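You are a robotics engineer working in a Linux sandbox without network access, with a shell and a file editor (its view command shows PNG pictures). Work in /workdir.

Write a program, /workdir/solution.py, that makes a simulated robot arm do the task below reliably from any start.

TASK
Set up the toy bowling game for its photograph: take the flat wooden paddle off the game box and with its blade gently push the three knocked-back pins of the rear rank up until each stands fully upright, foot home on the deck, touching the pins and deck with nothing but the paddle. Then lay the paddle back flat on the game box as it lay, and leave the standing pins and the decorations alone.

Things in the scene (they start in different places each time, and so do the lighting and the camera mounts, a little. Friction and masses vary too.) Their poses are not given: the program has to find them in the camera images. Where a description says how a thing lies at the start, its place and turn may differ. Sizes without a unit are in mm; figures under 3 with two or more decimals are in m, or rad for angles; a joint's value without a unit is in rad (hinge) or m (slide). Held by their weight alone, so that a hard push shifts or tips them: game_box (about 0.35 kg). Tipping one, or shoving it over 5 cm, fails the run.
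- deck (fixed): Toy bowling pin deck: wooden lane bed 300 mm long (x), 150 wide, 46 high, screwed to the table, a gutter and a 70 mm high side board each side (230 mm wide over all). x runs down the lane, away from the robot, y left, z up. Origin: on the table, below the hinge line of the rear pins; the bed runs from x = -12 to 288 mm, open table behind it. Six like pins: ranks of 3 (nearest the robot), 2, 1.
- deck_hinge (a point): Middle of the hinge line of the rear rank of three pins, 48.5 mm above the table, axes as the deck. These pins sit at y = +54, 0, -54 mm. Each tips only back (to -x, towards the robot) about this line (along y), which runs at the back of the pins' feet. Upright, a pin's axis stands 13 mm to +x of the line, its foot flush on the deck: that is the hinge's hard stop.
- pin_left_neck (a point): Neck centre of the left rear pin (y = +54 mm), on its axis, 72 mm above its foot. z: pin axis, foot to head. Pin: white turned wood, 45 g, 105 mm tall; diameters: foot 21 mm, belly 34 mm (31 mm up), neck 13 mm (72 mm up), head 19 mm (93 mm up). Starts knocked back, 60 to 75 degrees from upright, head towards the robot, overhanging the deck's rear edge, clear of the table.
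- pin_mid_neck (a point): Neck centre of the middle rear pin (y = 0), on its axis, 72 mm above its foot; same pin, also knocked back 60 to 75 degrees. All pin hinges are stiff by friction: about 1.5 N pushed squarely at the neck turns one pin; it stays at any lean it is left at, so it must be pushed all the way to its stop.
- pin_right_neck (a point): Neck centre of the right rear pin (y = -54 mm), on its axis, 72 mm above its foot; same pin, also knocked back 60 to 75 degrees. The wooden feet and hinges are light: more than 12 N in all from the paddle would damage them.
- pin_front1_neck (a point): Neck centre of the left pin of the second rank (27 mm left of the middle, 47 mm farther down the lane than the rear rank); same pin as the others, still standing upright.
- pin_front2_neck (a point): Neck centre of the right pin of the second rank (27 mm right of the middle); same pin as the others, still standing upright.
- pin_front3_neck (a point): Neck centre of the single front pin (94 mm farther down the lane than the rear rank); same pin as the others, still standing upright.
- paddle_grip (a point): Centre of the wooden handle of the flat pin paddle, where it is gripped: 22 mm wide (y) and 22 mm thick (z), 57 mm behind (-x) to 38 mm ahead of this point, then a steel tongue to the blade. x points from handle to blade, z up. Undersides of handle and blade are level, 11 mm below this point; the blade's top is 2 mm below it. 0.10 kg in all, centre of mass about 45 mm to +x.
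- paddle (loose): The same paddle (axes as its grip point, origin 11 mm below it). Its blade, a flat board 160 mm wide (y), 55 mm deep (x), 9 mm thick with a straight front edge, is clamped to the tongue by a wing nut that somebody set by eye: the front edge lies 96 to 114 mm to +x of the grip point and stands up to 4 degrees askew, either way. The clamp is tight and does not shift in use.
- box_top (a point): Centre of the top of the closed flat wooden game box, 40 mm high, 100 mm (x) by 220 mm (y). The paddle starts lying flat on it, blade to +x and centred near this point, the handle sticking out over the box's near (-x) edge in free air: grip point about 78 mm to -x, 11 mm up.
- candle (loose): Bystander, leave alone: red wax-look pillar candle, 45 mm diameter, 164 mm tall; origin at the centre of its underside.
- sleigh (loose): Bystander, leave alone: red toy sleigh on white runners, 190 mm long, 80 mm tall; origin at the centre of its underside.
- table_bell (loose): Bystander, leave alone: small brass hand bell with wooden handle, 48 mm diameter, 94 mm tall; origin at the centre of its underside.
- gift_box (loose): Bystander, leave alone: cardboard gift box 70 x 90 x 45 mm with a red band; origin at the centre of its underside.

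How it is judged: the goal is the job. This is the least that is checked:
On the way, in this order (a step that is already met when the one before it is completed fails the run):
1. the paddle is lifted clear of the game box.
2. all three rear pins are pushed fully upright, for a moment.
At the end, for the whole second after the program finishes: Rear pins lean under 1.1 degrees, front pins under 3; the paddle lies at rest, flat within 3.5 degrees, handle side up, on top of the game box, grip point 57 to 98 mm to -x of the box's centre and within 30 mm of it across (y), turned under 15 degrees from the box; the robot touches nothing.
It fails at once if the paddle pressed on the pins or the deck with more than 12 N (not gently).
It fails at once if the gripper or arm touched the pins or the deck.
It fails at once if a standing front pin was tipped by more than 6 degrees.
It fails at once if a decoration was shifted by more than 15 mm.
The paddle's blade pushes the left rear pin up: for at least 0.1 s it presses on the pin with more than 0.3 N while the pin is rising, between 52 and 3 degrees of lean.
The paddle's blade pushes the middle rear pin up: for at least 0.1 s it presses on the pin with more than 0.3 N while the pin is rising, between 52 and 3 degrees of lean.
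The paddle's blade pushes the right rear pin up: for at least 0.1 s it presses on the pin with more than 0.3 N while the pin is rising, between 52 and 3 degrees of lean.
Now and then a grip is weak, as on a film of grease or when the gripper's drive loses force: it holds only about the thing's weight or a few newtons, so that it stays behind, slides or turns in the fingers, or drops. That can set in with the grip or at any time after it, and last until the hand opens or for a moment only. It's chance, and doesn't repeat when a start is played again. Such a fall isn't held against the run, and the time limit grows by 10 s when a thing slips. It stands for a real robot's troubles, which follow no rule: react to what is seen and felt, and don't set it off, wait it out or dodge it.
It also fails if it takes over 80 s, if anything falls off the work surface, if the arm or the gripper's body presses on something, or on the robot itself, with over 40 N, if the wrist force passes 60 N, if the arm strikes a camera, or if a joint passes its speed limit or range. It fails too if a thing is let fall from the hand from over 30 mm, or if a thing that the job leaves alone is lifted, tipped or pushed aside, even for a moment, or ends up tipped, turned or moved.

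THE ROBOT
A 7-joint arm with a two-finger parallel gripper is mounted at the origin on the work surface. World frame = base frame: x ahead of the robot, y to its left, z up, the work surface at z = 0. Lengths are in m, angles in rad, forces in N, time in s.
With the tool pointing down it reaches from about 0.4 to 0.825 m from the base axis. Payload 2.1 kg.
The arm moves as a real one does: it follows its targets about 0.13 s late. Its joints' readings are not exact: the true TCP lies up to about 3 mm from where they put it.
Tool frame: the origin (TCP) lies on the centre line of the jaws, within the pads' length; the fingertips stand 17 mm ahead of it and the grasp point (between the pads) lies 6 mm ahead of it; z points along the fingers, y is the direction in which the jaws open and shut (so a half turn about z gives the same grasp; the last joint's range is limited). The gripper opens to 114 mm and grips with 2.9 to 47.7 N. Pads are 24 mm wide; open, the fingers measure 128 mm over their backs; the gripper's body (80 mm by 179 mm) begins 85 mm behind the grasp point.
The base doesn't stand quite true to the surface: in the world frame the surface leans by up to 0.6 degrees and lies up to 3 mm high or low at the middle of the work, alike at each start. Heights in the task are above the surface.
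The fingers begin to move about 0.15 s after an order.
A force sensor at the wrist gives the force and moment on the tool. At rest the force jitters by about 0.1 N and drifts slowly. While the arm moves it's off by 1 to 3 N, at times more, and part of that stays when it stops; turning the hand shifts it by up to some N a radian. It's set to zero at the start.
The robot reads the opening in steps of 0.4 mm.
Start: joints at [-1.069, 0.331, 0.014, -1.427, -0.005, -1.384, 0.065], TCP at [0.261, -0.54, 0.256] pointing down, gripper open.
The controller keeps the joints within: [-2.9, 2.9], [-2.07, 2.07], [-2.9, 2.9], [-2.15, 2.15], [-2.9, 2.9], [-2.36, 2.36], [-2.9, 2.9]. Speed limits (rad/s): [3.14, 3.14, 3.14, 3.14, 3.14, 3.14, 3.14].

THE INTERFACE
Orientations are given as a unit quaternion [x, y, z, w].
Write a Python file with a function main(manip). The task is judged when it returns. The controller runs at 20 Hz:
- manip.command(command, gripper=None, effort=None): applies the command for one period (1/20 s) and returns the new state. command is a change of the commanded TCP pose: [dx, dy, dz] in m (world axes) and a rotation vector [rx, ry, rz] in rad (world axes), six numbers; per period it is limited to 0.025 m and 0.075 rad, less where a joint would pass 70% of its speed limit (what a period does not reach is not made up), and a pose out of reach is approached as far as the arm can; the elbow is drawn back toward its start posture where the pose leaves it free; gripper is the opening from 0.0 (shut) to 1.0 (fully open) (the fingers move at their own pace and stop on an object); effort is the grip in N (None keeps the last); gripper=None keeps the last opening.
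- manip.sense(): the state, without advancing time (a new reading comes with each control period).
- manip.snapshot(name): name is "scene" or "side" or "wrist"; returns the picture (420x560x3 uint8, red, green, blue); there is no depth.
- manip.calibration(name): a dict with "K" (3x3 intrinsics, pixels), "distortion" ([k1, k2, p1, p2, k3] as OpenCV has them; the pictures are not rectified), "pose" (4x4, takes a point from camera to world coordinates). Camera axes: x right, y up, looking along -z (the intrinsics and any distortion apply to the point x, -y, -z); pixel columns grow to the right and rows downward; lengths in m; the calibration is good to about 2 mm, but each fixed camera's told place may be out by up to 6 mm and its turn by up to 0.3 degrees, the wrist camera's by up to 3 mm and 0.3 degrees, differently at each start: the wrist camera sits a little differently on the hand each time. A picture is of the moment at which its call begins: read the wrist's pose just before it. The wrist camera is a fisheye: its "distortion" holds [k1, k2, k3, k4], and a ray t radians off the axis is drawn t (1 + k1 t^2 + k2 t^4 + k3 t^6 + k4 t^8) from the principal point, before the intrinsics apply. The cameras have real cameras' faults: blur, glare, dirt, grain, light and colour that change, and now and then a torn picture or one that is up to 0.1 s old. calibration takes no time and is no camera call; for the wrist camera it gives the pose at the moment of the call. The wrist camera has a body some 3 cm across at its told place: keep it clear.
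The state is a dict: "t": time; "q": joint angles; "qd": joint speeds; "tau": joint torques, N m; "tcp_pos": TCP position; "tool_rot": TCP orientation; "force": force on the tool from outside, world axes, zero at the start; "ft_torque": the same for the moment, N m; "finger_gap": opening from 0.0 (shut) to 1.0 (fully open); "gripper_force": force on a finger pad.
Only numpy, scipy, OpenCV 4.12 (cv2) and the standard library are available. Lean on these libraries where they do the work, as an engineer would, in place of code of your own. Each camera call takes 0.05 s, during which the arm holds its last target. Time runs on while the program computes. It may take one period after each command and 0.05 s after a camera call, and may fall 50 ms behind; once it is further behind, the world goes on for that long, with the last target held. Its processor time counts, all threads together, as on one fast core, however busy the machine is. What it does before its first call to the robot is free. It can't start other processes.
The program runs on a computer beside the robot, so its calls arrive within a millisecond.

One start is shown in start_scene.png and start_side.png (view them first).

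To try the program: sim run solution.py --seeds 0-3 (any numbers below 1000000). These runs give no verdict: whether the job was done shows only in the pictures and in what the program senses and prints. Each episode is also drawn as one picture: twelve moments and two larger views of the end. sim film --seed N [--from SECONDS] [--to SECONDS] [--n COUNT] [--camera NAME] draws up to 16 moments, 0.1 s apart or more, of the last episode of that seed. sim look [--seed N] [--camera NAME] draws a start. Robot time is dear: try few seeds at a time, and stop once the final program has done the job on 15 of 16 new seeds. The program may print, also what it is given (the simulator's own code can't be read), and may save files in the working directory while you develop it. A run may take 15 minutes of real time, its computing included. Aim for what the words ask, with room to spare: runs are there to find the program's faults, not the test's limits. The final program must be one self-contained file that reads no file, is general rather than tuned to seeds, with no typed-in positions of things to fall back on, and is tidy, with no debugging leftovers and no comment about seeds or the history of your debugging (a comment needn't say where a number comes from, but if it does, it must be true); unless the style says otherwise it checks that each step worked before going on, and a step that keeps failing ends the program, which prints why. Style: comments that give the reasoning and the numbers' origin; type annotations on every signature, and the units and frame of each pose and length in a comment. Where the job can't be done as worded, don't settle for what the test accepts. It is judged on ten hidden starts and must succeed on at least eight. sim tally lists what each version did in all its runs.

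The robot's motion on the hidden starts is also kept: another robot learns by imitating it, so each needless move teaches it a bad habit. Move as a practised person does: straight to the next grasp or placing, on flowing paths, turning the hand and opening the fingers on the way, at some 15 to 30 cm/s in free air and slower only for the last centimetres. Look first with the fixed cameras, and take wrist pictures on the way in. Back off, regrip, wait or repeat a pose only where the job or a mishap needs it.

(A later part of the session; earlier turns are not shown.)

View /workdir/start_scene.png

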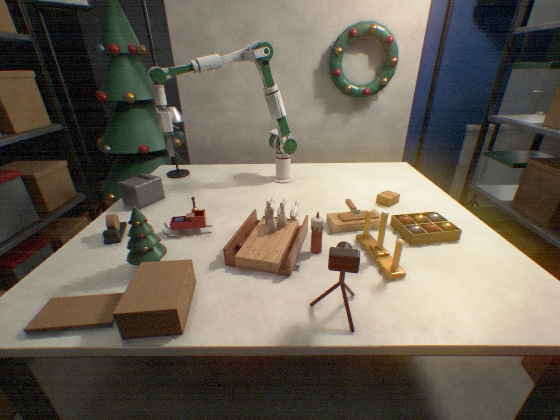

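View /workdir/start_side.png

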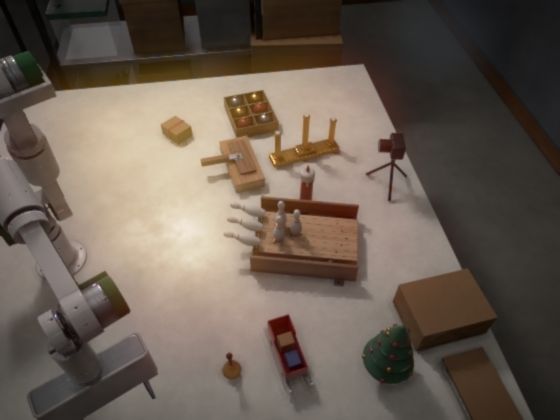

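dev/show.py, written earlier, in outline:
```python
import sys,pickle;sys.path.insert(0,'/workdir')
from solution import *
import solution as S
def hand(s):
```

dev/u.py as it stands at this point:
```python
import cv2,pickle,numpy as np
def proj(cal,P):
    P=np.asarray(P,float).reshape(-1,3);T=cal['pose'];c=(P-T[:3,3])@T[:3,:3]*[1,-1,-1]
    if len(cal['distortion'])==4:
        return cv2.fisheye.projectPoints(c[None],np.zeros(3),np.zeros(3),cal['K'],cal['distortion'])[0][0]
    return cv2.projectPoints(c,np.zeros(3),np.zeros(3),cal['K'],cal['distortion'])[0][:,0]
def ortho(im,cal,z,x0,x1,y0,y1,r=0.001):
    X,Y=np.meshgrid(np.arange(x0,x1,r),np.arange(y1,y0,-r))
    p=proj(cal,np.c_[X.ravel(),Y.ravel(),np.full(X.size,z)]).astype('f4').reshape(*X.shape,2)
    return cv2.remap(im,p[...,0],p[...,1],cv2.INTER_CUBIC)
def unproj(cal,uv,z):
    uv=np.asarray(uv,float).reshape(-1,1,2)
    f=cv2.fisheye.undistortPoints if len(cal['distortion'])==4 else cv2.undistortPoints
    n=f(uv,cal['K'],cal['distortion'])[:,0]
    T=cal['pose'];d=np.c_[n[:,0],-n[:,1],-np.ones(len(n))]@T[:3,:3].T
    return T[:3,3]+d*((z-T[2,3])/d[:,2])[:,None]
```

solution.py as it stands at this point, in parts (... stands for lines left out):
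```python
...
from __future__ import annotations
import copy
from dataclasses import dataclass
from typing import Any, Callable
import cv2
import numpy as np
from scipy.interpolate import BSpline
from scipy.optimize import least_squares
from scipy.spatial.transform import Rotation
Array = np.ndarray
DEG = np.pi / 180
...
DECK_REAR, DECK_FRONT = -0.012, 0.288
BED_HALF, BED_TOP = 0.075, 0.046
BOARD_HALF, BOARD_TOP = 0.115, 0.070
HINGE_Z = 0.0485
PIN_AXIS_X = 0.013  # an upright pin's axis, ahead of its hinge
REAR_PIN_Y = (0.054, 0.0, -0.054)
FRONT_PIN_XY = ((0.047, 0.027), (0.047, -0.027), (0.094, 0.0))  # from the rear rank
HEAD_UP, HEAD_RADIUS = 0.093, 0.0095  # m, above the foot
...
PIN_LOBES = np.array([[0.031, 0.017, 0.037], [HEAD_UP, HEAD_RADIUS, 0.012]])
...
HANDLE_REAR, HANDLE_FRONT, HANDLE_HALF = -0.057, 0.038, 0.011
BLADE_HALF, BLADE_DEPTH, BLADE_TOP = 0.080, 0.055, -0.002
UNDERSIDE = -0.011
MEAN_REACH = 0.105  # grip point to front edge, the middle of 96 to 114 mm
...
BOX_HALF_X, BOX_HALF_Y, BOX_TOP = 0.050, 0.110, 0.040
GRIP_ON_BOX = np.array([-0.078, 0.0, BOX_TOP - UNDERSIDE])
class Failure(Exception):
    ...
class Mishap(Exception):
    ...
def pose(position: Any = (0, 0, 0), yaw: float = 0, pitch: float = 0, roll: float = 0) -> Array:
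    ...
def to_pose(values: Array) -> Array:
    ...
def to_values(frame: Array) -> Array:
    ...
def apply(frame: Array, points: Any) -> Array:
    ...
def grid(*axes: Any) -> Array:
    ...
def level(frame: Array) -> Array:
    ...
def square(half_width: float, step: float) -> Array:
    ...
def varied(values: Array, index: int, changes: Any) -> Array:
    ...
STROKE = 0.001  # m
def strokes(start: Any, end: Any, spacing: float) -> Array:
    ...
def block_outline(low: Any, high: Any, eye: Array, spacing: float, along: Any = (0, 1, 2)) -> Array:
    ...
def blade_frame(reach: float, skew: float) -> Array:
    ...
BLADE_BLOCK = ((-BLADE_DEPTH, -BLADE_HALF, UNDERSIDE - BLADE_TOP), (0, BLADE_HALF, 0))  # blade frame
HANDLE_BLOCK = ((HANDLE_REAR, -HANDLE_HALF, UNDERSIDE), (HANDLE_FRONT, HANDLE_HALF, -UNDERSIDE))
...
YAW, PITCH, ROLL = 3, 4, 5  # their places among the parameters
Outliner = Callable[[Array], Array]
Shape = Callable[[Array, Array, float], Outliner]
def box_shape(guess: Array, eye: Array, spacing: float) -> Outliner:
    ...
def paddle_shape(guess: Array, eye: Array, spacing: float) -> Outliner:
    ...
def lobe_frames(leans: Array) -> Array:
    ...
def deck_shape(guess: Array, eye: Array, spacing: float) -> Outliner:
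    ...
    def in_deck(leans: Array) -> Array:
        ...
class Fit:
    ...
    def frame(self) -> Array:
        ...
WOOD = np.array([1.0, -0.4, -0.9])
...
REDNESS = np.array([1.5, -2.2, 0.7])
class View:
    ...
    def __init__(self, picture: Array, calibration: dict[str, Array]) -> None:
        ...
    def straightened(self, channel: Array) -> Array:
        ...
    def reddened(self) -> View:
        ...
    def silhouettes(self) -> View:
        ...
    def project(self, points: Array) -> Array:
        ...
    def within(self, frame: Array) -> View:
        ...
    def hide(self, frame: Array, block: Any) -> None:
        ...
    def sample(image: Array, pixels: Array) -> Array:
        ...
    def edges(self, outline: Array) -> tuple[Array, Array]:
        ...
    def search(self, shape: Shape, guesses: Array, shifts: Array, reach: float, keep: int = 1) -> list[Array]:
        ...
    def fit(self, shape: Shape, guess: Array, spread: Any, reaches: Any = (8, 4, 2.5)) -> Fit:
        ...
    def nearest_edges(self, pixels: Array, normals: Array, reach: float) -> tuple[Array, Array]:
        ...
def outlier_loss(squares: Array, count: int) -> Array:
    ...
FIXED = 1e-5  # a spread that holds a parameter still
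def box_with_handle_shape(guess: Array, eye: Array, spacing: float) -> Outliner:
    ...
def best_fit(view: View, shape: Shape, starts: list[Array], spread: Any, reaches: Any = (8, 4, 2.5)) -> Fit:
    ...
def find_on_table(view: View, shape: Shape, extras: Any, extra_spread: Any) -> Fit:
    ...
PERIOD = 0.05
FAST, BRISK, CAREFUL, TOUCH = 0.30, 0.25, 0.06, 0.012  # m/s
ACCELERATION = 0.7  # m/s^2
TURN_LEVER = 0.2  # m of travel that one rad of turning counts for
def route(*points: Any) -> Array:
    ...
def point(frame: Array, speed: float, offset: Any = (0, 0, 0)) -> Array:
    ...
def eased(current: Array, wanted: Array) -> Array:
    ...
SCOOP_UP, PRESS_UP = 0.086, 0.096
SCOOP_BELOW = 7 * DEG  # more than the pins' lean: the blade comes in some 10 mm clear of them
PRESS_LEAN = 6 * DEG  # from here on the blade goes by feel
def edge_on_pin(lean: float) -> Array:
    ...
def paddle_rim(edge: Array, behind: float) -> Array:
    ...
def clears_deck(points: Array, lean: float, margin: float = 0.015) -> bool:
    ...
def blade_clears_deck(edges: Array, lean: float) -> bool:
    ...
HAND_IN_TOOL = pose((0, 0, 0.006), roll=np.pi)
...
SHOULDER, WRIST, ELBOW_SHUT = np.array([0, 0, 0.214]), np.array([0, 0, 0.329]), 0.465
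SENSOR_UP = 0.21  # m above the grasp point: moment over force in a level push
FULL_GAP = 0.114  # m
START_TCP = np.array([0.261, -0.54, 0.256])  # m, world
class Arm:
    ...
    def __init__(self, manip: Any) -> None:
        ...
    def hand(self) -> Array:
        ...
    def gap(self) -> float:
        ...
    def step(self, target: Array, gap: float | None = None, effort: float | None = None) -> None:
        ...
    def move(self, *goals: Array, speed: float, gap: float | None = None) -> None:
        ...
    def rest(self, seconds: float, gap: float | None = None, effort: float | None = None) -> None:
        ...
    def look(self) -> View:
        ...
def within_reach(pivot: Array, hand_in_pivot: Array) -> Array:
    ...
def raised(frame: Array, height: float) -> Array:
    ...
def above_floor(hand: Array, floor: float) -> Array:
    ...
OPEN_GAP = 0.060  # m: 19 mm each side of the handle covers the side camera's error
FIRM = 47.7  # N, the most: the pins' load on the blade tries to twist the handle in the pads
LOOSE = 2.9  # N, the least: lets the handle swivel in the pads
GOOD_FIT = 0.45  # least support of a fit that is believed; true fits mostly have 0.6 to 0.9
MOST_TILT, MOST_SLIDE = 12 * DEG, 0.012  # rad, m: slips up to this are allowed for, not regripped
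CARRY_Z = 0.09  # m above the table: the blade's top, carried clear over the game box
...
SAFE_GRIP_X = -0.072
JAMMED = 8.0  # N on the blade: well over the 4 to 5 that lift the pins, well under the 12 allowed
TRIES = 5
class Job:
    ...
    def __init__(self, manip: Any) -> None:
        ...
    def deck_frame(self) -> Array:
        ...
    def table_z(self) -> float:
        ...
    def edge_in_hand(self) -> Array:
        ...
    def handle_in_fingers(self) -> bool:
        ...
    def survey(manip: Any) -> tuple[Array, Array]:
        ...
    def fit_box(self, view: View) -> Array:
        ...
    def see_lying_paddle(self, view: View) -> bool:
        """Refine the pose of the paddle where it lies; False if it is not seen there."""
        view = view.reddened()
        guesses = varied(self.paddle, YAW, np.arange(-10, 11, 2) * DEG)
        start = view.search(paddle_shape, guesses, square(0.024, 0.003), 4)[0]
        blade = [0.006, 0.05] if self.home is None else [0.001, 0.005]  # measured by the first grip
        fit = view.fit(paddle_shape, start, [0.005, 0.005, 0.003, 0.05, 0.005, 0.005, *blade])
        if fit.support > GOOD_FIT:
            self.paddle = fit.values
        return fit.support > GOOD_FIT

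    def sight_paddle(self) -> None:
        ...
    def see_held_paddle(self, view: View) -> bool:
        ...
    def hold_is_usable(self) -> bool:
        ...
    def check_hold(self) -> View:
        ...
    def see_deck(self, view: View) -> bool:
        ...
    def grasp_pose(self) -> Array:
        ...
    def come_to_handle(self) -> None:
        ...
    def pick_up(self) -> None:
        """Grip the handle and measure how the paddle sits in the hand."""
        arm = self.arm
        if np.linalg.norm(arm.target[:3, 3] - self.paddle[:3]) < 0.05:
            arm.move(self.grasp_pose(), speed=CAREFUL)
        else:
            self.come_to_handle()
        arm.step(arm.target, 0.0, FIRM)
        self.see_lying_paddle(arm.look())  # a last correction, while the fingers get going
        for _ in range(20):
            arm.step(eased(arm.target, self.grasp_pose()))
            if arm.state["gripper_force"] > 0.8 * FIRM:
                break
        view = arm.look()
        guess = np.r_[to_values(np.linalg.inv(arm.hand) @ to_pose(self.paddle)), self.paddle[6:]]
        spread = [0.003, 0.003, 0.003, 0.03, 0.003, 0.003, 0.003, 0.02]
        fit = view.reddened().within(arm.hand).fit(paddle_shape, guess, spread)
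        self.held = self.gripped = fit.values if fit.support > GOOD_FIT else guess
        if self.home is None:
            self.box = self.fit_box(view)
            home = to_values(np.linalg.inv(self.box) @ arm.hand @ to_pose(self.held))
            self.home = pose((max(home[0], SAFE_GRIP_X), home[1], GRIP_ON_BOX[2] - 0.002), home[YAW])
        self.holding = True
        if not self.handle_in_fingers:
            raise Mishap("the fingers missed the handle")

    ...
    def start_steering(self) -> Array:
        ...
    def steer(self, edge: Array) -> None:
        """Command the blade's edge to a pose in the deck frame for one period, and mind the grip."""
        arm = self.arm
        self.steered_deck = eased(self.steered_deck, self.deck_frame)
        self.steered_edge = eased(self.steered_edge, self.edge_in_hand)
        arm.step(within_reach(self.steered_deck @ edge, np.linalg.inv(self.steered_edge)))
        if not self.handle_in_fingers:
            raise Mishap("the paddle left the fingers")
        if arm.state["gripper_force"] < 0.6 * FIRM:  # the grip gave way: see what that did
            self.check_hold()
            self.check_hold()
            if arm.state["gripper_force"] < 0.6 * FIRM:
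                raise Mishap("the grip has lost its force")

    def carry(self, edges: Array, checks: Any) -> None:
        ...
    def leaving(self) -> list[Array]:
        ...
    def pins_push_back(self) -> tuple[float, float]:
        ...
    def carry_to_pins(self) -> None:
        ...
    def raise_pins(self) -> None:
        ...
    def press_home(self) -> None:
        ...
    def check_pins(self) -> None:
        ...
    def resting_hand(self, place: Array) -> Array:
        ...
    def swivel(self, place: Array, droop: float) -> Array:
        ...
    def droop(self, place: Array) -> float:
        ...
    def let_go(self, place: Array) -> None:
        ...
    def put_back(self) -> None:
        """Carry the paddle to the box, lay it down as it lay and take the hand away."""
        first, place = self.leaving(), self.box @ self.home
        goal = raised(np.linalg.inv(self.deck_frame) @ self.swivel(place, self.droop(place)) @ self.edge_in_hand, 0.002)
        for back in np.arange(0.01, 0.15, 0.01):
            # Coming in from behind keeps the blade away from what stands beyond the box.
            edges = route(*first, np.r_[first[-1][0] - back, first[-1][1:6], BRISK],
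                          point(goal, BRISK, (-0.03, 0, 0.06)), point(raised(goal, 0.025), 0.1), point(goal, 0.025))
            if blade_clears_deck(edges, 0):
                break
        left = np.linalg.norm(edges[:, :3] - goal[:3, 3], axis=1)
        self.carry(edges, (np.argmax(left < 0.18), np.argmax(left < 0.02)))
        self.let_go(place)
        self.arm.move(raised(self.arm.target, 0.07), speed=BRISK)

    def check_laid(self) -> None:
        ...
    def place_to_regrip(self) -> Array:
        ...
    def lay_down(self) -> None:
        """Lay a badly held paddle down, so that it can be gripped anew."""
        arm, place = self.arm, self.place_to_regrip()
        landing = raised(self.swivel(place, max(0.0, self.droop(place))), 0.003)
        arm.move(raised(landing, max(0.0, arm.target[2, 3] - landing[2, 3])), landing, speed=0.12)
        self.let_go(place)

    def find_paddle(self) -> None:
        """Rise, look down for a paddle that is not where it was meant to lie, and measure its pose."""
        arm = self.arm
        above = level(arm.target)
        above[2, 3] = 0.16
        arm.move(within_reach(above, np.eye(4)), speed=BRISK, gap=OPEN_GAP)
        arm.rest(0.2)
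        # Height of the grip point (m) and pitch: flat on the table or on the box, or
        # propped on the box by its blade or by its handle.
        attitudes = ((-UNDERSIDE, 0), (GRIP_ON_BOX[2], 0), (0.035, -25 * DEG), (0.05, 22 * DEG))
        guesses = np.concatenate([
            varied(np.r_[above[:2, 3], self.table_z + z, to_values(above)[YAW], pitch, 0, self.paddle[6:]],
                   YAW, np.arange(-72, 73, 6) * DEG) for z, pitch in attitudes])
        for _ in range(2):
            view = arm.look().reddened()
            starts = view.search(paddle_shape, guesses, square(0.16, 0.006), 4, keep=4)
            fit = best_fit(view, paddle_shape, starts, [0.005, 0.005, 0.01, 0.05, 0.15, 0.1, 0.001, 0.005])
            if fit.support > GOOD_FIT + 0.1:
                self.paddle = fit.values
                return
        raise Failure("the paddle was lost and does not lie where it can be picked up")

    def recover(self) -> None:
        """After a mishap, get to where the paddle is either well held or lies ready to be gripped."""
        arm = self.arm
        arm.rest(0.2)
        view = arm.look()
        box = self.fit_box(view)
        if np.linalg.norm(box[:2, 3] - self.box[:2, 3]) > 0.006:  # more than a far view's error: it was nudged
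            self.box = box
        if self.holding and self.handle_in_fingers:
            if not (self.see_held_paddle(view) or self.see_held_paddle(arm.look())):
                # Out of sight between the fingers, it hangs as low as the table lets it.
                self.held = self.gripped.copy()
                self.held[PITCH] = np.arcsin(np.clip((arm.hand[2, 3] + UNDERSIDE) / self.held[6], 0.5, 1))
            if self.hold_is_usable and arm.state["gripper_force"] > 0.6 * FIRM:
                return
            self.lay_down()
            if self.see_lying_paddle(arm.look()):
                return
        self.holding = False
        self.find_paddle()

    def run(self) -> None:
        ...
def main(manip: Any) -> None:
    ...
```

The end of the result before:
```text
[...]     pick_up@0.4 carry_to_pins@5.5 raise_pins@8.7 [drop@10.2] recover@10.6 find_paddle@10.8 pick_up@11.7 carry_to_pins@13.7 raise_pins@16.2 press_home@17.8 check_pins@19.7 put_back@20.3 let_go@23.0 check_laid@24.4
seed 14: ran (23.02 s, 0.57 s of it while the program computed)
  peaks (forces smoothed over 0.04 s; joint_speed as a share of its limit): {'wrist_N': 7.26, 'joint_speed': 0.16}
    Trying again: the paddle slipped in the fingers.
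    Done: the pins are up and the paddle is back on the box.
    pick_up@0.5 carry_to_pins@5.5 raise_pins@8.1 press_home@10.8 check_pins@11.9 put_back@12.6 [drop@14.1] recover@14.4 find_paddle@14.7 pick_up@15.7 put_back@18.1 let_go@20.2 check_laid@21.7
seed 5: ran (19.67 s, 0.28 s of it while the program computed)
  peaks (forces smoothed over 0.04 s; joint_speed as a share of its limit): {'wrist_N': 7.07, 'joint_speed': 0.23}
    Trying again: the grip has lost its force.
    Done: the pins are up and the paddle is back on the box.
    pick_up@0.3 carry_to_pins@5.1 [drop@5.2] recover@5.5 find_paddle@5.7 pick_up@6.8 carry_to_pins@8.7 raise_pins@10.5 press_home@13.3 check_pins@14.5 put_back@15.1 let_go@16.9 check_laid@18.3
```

```bash
cd /workdir; cat > dev/t10.py <<'E'
from show import *
P=[]
for k in sys.argv[1:]:
    log,pics=pickle.load(open(f'/workdir/data/s{k}.pkl','rb'));W=[p for p in pics if p['cam']=='wrist']
    i=[j for j,p in enumerate(W) if p['tag']=='recover'][0]
    Q=W[i:i+4]+W[-1:]
    for p in Q:
        if p['fits']:p['fits']=[max(p['fits'],key=lambda f:(f[0]=='paddle_shape',f[3]))];print(k,p['tag'],p['fits'][0][2][:6]*U,'%.2f'%p['fits'][0][3])
    P+=Q
sheet(P,'/workdir/pics/a.png',5)
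E
python3 dev/t10.py 28 8 12 14 5
```

View /workdir/pics/a.png

```text
28 recover [544.  -40.9 137.  -37.6   0.4  -0.1] 0.80
28 let_go [479.    6.    4.8 -37.2  -0.1   0.1] 0.94
28 pick_up [479.1   6.    4.9 -37.3  -0.1   0.3] 0.94
28 pick_up [479.7   7.7   4.6 -38.2  -0.1   0.3] 0.85
28 check_laid [498.  161.4  46.1  27.3  -0.1   0.1] 0.86
8 recover [583.4 206.3   1.    6.2  -0.1   0. ] 1.00
8 find_paddle [391.1   2.9   5.   -2.7  -0.9  -0.4] 0.99
8 pick_up [390.3   2.7   5.4  -2.5  -0.6  -0.4] 0.99
8 pick_up [390.    2.7   6.4  -2.7  -0.4   0.1] 0.92
8 check_laid [514.6 199.3  46.9   3.4  -0.3   0.2] 0.99
12 recover [587.5 298.9   3.   -1.7   0.1   0. ] 0.85
12 find_paddle [476.9 -52.5   8.9  22.7  -0.2  -0.1] 0.97
12 pick_up [476.1 -53.    8.1  22.6  -0.1   0.1] 0.95
12 pick_up [475.5 -53.2   7.8  22.3  -0.4   0.5] 0.99
12 check_laid [519.5 309.5  49.5  -1.2  -0.2   0. ] 0.95
14 recover [547.2 274.5   3.4  15.2  -0.2  -0.3] 0.74
14 find_paddle [391.7 143.2   5.9  -4.5  -0.9  -0.2] 0.95
14 pick_up [392.1 144.3   7.3  -5.   -0.9   0.2] 0.91
14 pick_up [391.6 144.    7.6  -5.1  -0.8   0.5] 0.90
14 check_laid [479.2 264.2  48.5  18.   -0.3   0.2] 0.86
5 recover [549.3 194.5  -2.6  -3.5   0.5  -0.6] 0.59
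5 find_paddle [465.2 205.8  46.7  -4.8  -0.2   0.2] 0.92
5 pick_up [464.8 205.7  46.5  -4.8  -0.2   0.2] 0.95
5 pick_up [464.3 205.6  46.2  -4.9  -0.5   0.4] 0.85
5 check_laid [483.5 211.   46.   -6.   -0.2   0.1] 0.86
```

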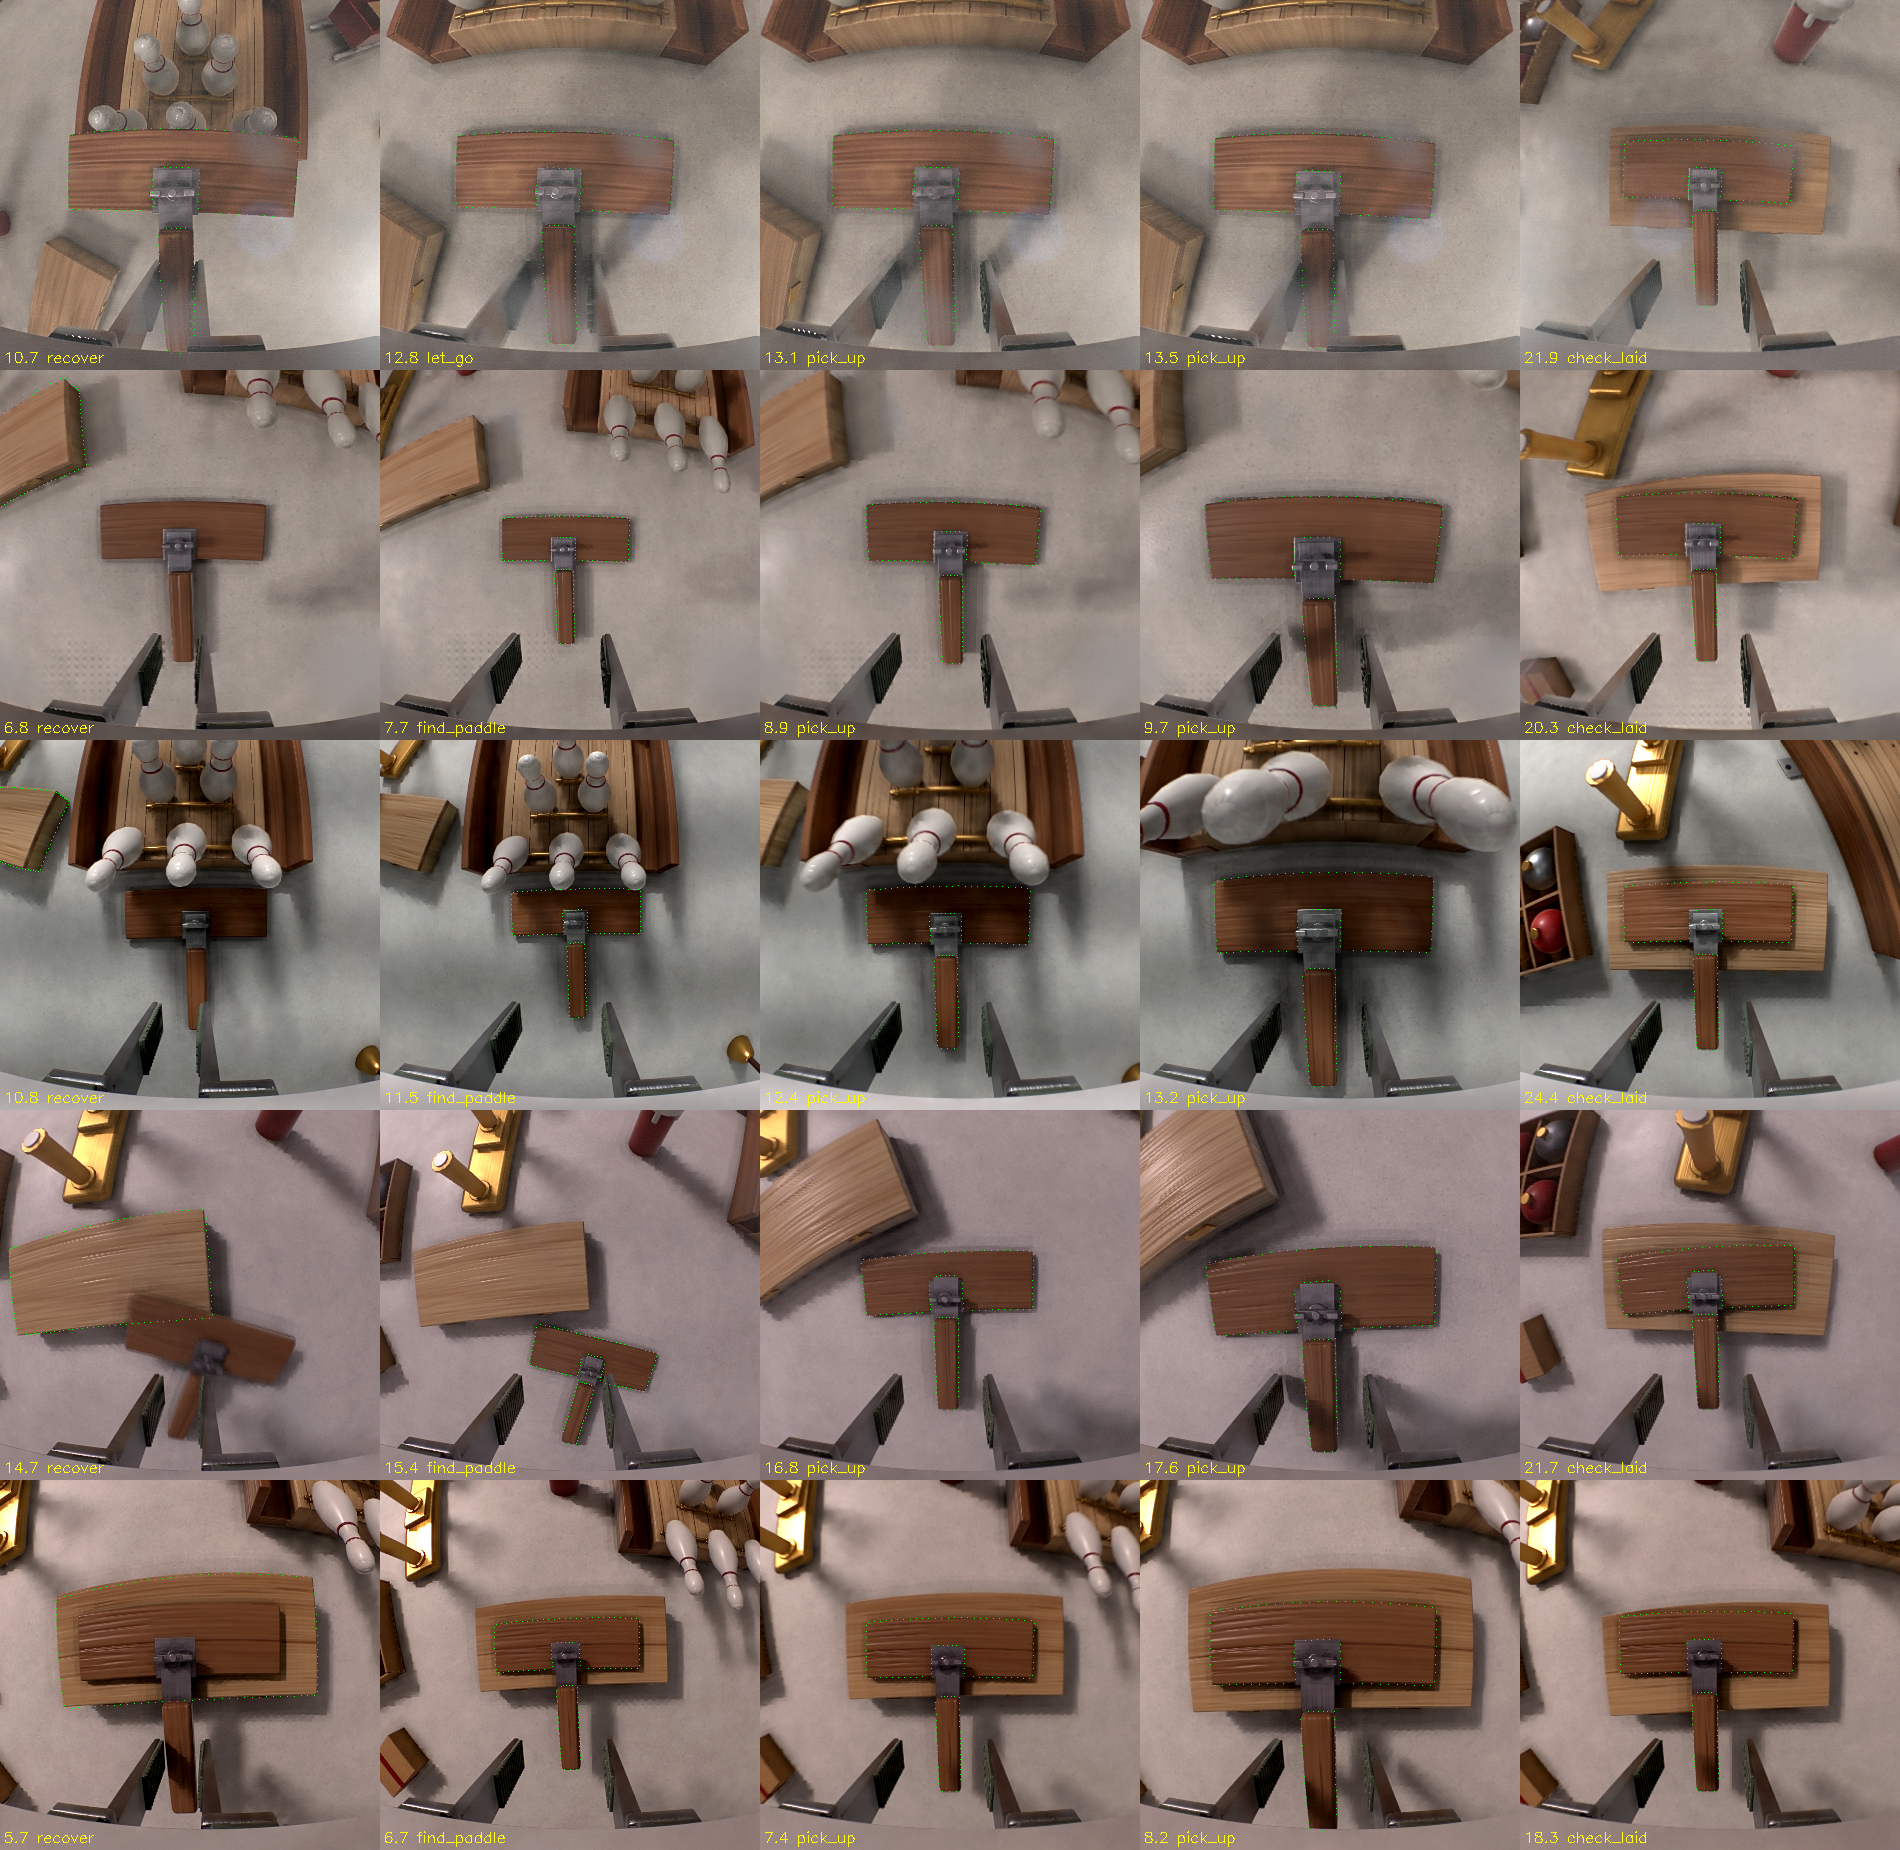

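```bash
cd /workdir; python3 - <<'E'
def rep(a,b):
    global s
    assert a in s,a
    s=s.replace(a,b)
s=open('/workdir/dev/tail.py').read()
a=s.index("        arm, place = self.arm, self.place_to_regrip()");b=s.index("        self.let_go(place)\n\n    def find_paddle")
s=s[:a]+'''        arm = self.arm
        for _ in range(2):  # a weakly held paddle may swing farther down on the way
            place, tilt = self.place_to_regrip(), self.held[PITCH]
            landing = raised(self.swivel(place, max(0.0, self.droop(place))), 0.003)
            arm.move(raised(landing, max(0.0, arm.target[2, 3] - landing[2, 3])), speed=0.15)
            self.see_held_paddle(arm.look())
            if abs(self.held[PITCH] - tilt) < MOST_TILT:
                break
        arm.move(raised(self.swivel(place, max(0.0, self.droop(place))), 0.003), speed=0.12)
'''+s[b:]
rep('''                self.paddle = fit.values
                return
        raise Failure("the paddle was lost''','''                # The clamp, grey between two stretches of red wood, shows only on the upper side.
                spots = apply(fit.frame @ blade_frame(*fit.values[6:]), grid([-0.04], [-0.04, 0, 0.04], [0]))
                right, clamp, left = view.sample(cv2.blur(view.tone, (7, 7)), view.project(spots)[None])[0]
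                if clamp > (left + right) / 2 - 0.05:
                    raise Failure("the paddle fell upside down")
                self.paddle = fit.values
                return
        raise Failure("the paddle was lost''')
rep("> 0.006:  # more than a far view's","> 0.008:  # more than a far view's")
open('/workdir/dev/tail.py','w').write(s)
E
cat dev/head.py dev/tail.py > solution.py; sim tally | tail -5
cat > dev/t11.py <<'E'
from show import *
import u
cal=pickle.load(open('/workdir/data/g0.pkl','rb'))['side_cal'];O=[]
class A:
    def __init__(s,t):s.target=t;s.L=[];s.state={'gripper_force':47,'force':np.zeros(3)};s.gap=.022
    def step(s,t,*a,**k):s.target=t;s.L.append(t)
    def move(s,*a,**k):pass
for k in range(1,46):
    im=cv2.imread(f'/workdir/pics/look_{k}.png')[...,::-1];v=View(im,cal)
    D=find_on_table(v,deck_shape,[67*DEG]*3,[.05]*3).values;B=find_on_table(v.silhouettes(),box_with_handle_shape,[],[]).values
    j=Job.__new__(Job);j.deck=D;j.box=to_pose(B);j.held=j.gripped=np.r_[np.zeros(6),.11,0];j.lean=75*DEG;j.home=pose((-.072,0,.049))
    j.arm=A(j.box@pose(GRIP_ON_BOX));j.check_hold=lambda:None;j.let_go=lambda p:None
    j.carry_to_pins();out=j.arm.L;j.lean=0
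    j.arm=A(j.deck_frame@edge_on_pin(0)@pose((-.018,0,0))@np.linalg.inv(j.edge_in_hand));j.put_back();back=j.arm.L
    red=v.logs@[1,-1.3,.3];S=grid(np.arange(.6,.95,.004),np.arange(0,.3,.004))
    S=S[np.abs(apply(np.linalg.inv(j.deck_frame),np.c_[S,S[:,0]*0])[:,1])>.125]
    f=lambda dx:sum(View.sample(red.astype('f4'),v.project(np.c_[S+[dx,0],np.full(len(S),z)])[None])[0] for z in(.01,.03,.05,.07,.09))
    C=S[np.argmax(f(0)-np.maximum(f(.03),f(-.03)))]
    rim=lambda L:np.concatenate([paddle_rim(h@j.edge_in_hand,.055) for h in L])
    inD=lambda L:np.array([to_values(np.linalg.inv(j.deck_frame)@h@j.edge_in_hand) for h in L])
    print(k,C,'candle gap out %.0f back %.0f'%tuple(np.linalg.norm(rim(L)[:,:2]-C,axis=1).min()*1e3-22.5 for L in(out,back)),'clear',blade_clears_deck(inD(out),75*DEG),blade_clears_deck(inD(back),0),'n',len(out),len(back),'tip %.0f'%max(to_values(h)[4]/DEG for h in out+back),'minx %.0f'%(inD(out)[:,0].min()*1e3))
    o=np.ascontiguousarray(np.clip(im[...,::-1]*(150/np.median(im)),0,255).astype('u1'))
    for L,c in((out,(0,255,0)),(back,(255,0,0))):
        for p in([0,.08,0],[0,-.08,0],[-.167,0,0]):cv2.polylines(o,[v.project(np.array([apply(h@j.edge_in_hand,p)*[1,1,0] for h in L])).astype('i4')],False,c)
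    cv2.circle(o,tuple(v.project(np.r_[C,0]).astype(int)),4,(0,255,255));O.append(o[100:380,120:380])
cv2.imwrite('/workdir/pics/a.png',np.vstack([np.hstack(O[i:i+7]) for i in range(0,42,7)]))
E
python3 dev/t11.py | paste - -
```

View /workdir/pics/a.png

```text
version 14, dev/run.py: 1 runs, on seeds 8; peak wrist force 7 N, highest fall 70 mm, largest shift of a thing to be left alone 0 mm
version 15, dev/run.py: 1 runs, on seeds 12; peak wrist force 7 N, highest fall 74 mm, largest shift of a thing to be left alone 0 mm
version 16, dev/run.py: 1 runs, on seeds 14; peak wrist force 7 N, highest fall 52 mm, largest shift of a thing to be left alone 0 mm
version 17, dev/run.py: 1 runs, on seeds 5; peak wrist force 7 N, highest fall 2 mm, largest shift of a thing to be left alone 0 mm
The program as it stands hasn't run.
1 [0.9 0.2] candle gap out 126 back 121 clear False False n 60 51 tip 19 minx -212	2 [0.7 0.1] candle gap out 49 back 43 clear True True n 43 46 tip 0 minx -130
3 [0.8 0.1] candle gap out 76 back 70 clear True True n 49 47 tip 10 minx -148	4 [0.7 0.2] candle gap out 101 back 65 clear True True n 33 38 tip 0 minx -178
5 [0.8 0.1] candle gap out 180 back 130 clear True True n 35 33 tip 1 minx -159	6 [0.8 0.1] candle gap out 82 back 79 clear True True n 48 43 tip 6 minx -176
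7 [0.8 0.1] candle gap out 149 back 98 clear True True n 40 46 tip 0 minx -181	8 [0.8 0.1] candle gap out 131 back 125 clear True True n 45 46 tip 11 minx -139
9 [0.8 0.1] candle gap out 192 back 136 clear True True n 51 58 tip 7 minx -189	10 [0.8 0.1] candle gap out 197 back 146 clear True True n 48 55 tip 4 minx -251
11 [0.7 0.1] candle gap out 148 back 112 clear True True n 52 60 tip 8 minx -394	12 [0.9 0.3] candle gap out 281 back 275 clear True True n 59 56 tip 18 minx -184
13 [0.7 0.2] candle gap out 219 back 149 clear True True n 48 53 tip 5 minx -138	14 [0.7 0.1] candle gap out 157 back 106 clear True True n 48 54 tip 0 minx -166
15 [0.7 0.1] candle gap out 201 back 159 clear True True n 39 41 tip 16 minx -140	16 [0.8 0.2] candle gap out 218 back 199 clear True True n 52 52 tip 14 minx -139
17 [0.8 0.1] candle gap out 166 back 132 clear True True n 48 53 tip 0 minx -132	18 [0.8 0.1] candle gap out 165 back 159 clear True True n 48 50 tip 18 minx -139
19 [0.7 0.1] candle gap out 91 back 85 clear True True n 48 47 tip 11 minx -148	20 [0.7 0.1] candle gap out 155 back 122 clear True True n 42 47 tip 6 minx -176
21 [0.7 0.2] candle gap out 54 back 47 clear True False n 65 60 tip 27 minx -183	22 [0.7 0.1] candle gap out 174 back 129 clear True True n 56 59 tip 9 minx -130
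23 [0.8 0.1] candle gap out 79 back 73 clear True True n 47 44 tip 7 minx -157	24 [0.8 0.1] candle gap out 93 back 88 clear True True n 50 43 tip 10 minx -175
25 [0.8 0.1] candle gap out 228 back 223 clear True True n 44 44 tip 22 minx -148	26 [0.8 0.1] candle gap out 58 back 53 clear True False n 63 60 tip 14 minx -174
27 [0.8 0.1] candle gap out 180 back 137 clear True True n 39 40 tip 1 minx -130	28 [0.7 0.2] candle gap out 95 back 89 clear True True n 43 49 tip 0 minx -232
29 [0.8 0.1] candle gap out 72 back 68 clear True True n 54 53 tip 19 minx -157	30 [0.8 0.1] candle gap out 163 back 157 clear True True n 43 38 tip 16 minx -167
31 [0.8 0.1] candle gap out 52 back 46 clear True False n 66 56 tip 12 minx -211	32 [0.8 0.1] candle gap out 85 back 80 clear True True n 48 52 tip 4 minx -151
33 [0.8 0.1] candle gap out 119 back 114 clear True True n 50 56 tip 5 minx -143	34 [0.7 0.2] candle gap out 97 back 92 clear True True n 54 50 tip 30 minx -175
35 [0.7 0.1] candle gap out 97 back 92 clear True True n 48 48 tip 14 minx -149	36 [0.8 0.1] candle gap out 126 back 121 clear True True n 48 55 tip 5 minx -214
37 [0.7 0.1] candle gap out 190 back 157 clear True True n 36 36 tip 15 minx -159	38 [0.7 0.1] candle gap out 128 back 122 clear True True n 44 48 tip 14 minx -141
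39 [0.8 0.1] candle gap out 225 back 176 clear True True n 36 38 tip 8 minx -131	40 [0.7 0.1] candle gap out 132 back 126 clear True True n 41 44 tip 12 minx -140
41 [0.8 0.2] candle gap out 101 back 95 clear True False n 63 54 tip 9 minx -211	42 [0.7 0.1] candle gap out 143 back 110 clear True True n 46 53 tip 7 minx -215
43 [0.8 0.1] candle gap out 236 back 220 clear True True n 52 56 tip 9 minx -131	44 [0.8 0.2] candle gap out 112 back 106 clear True True n 59 61 tip 9 minx -138
45 [0.7 0.2] candle gap out 48 back 42 clear True True n 60 50 tip 19 minx -211
```

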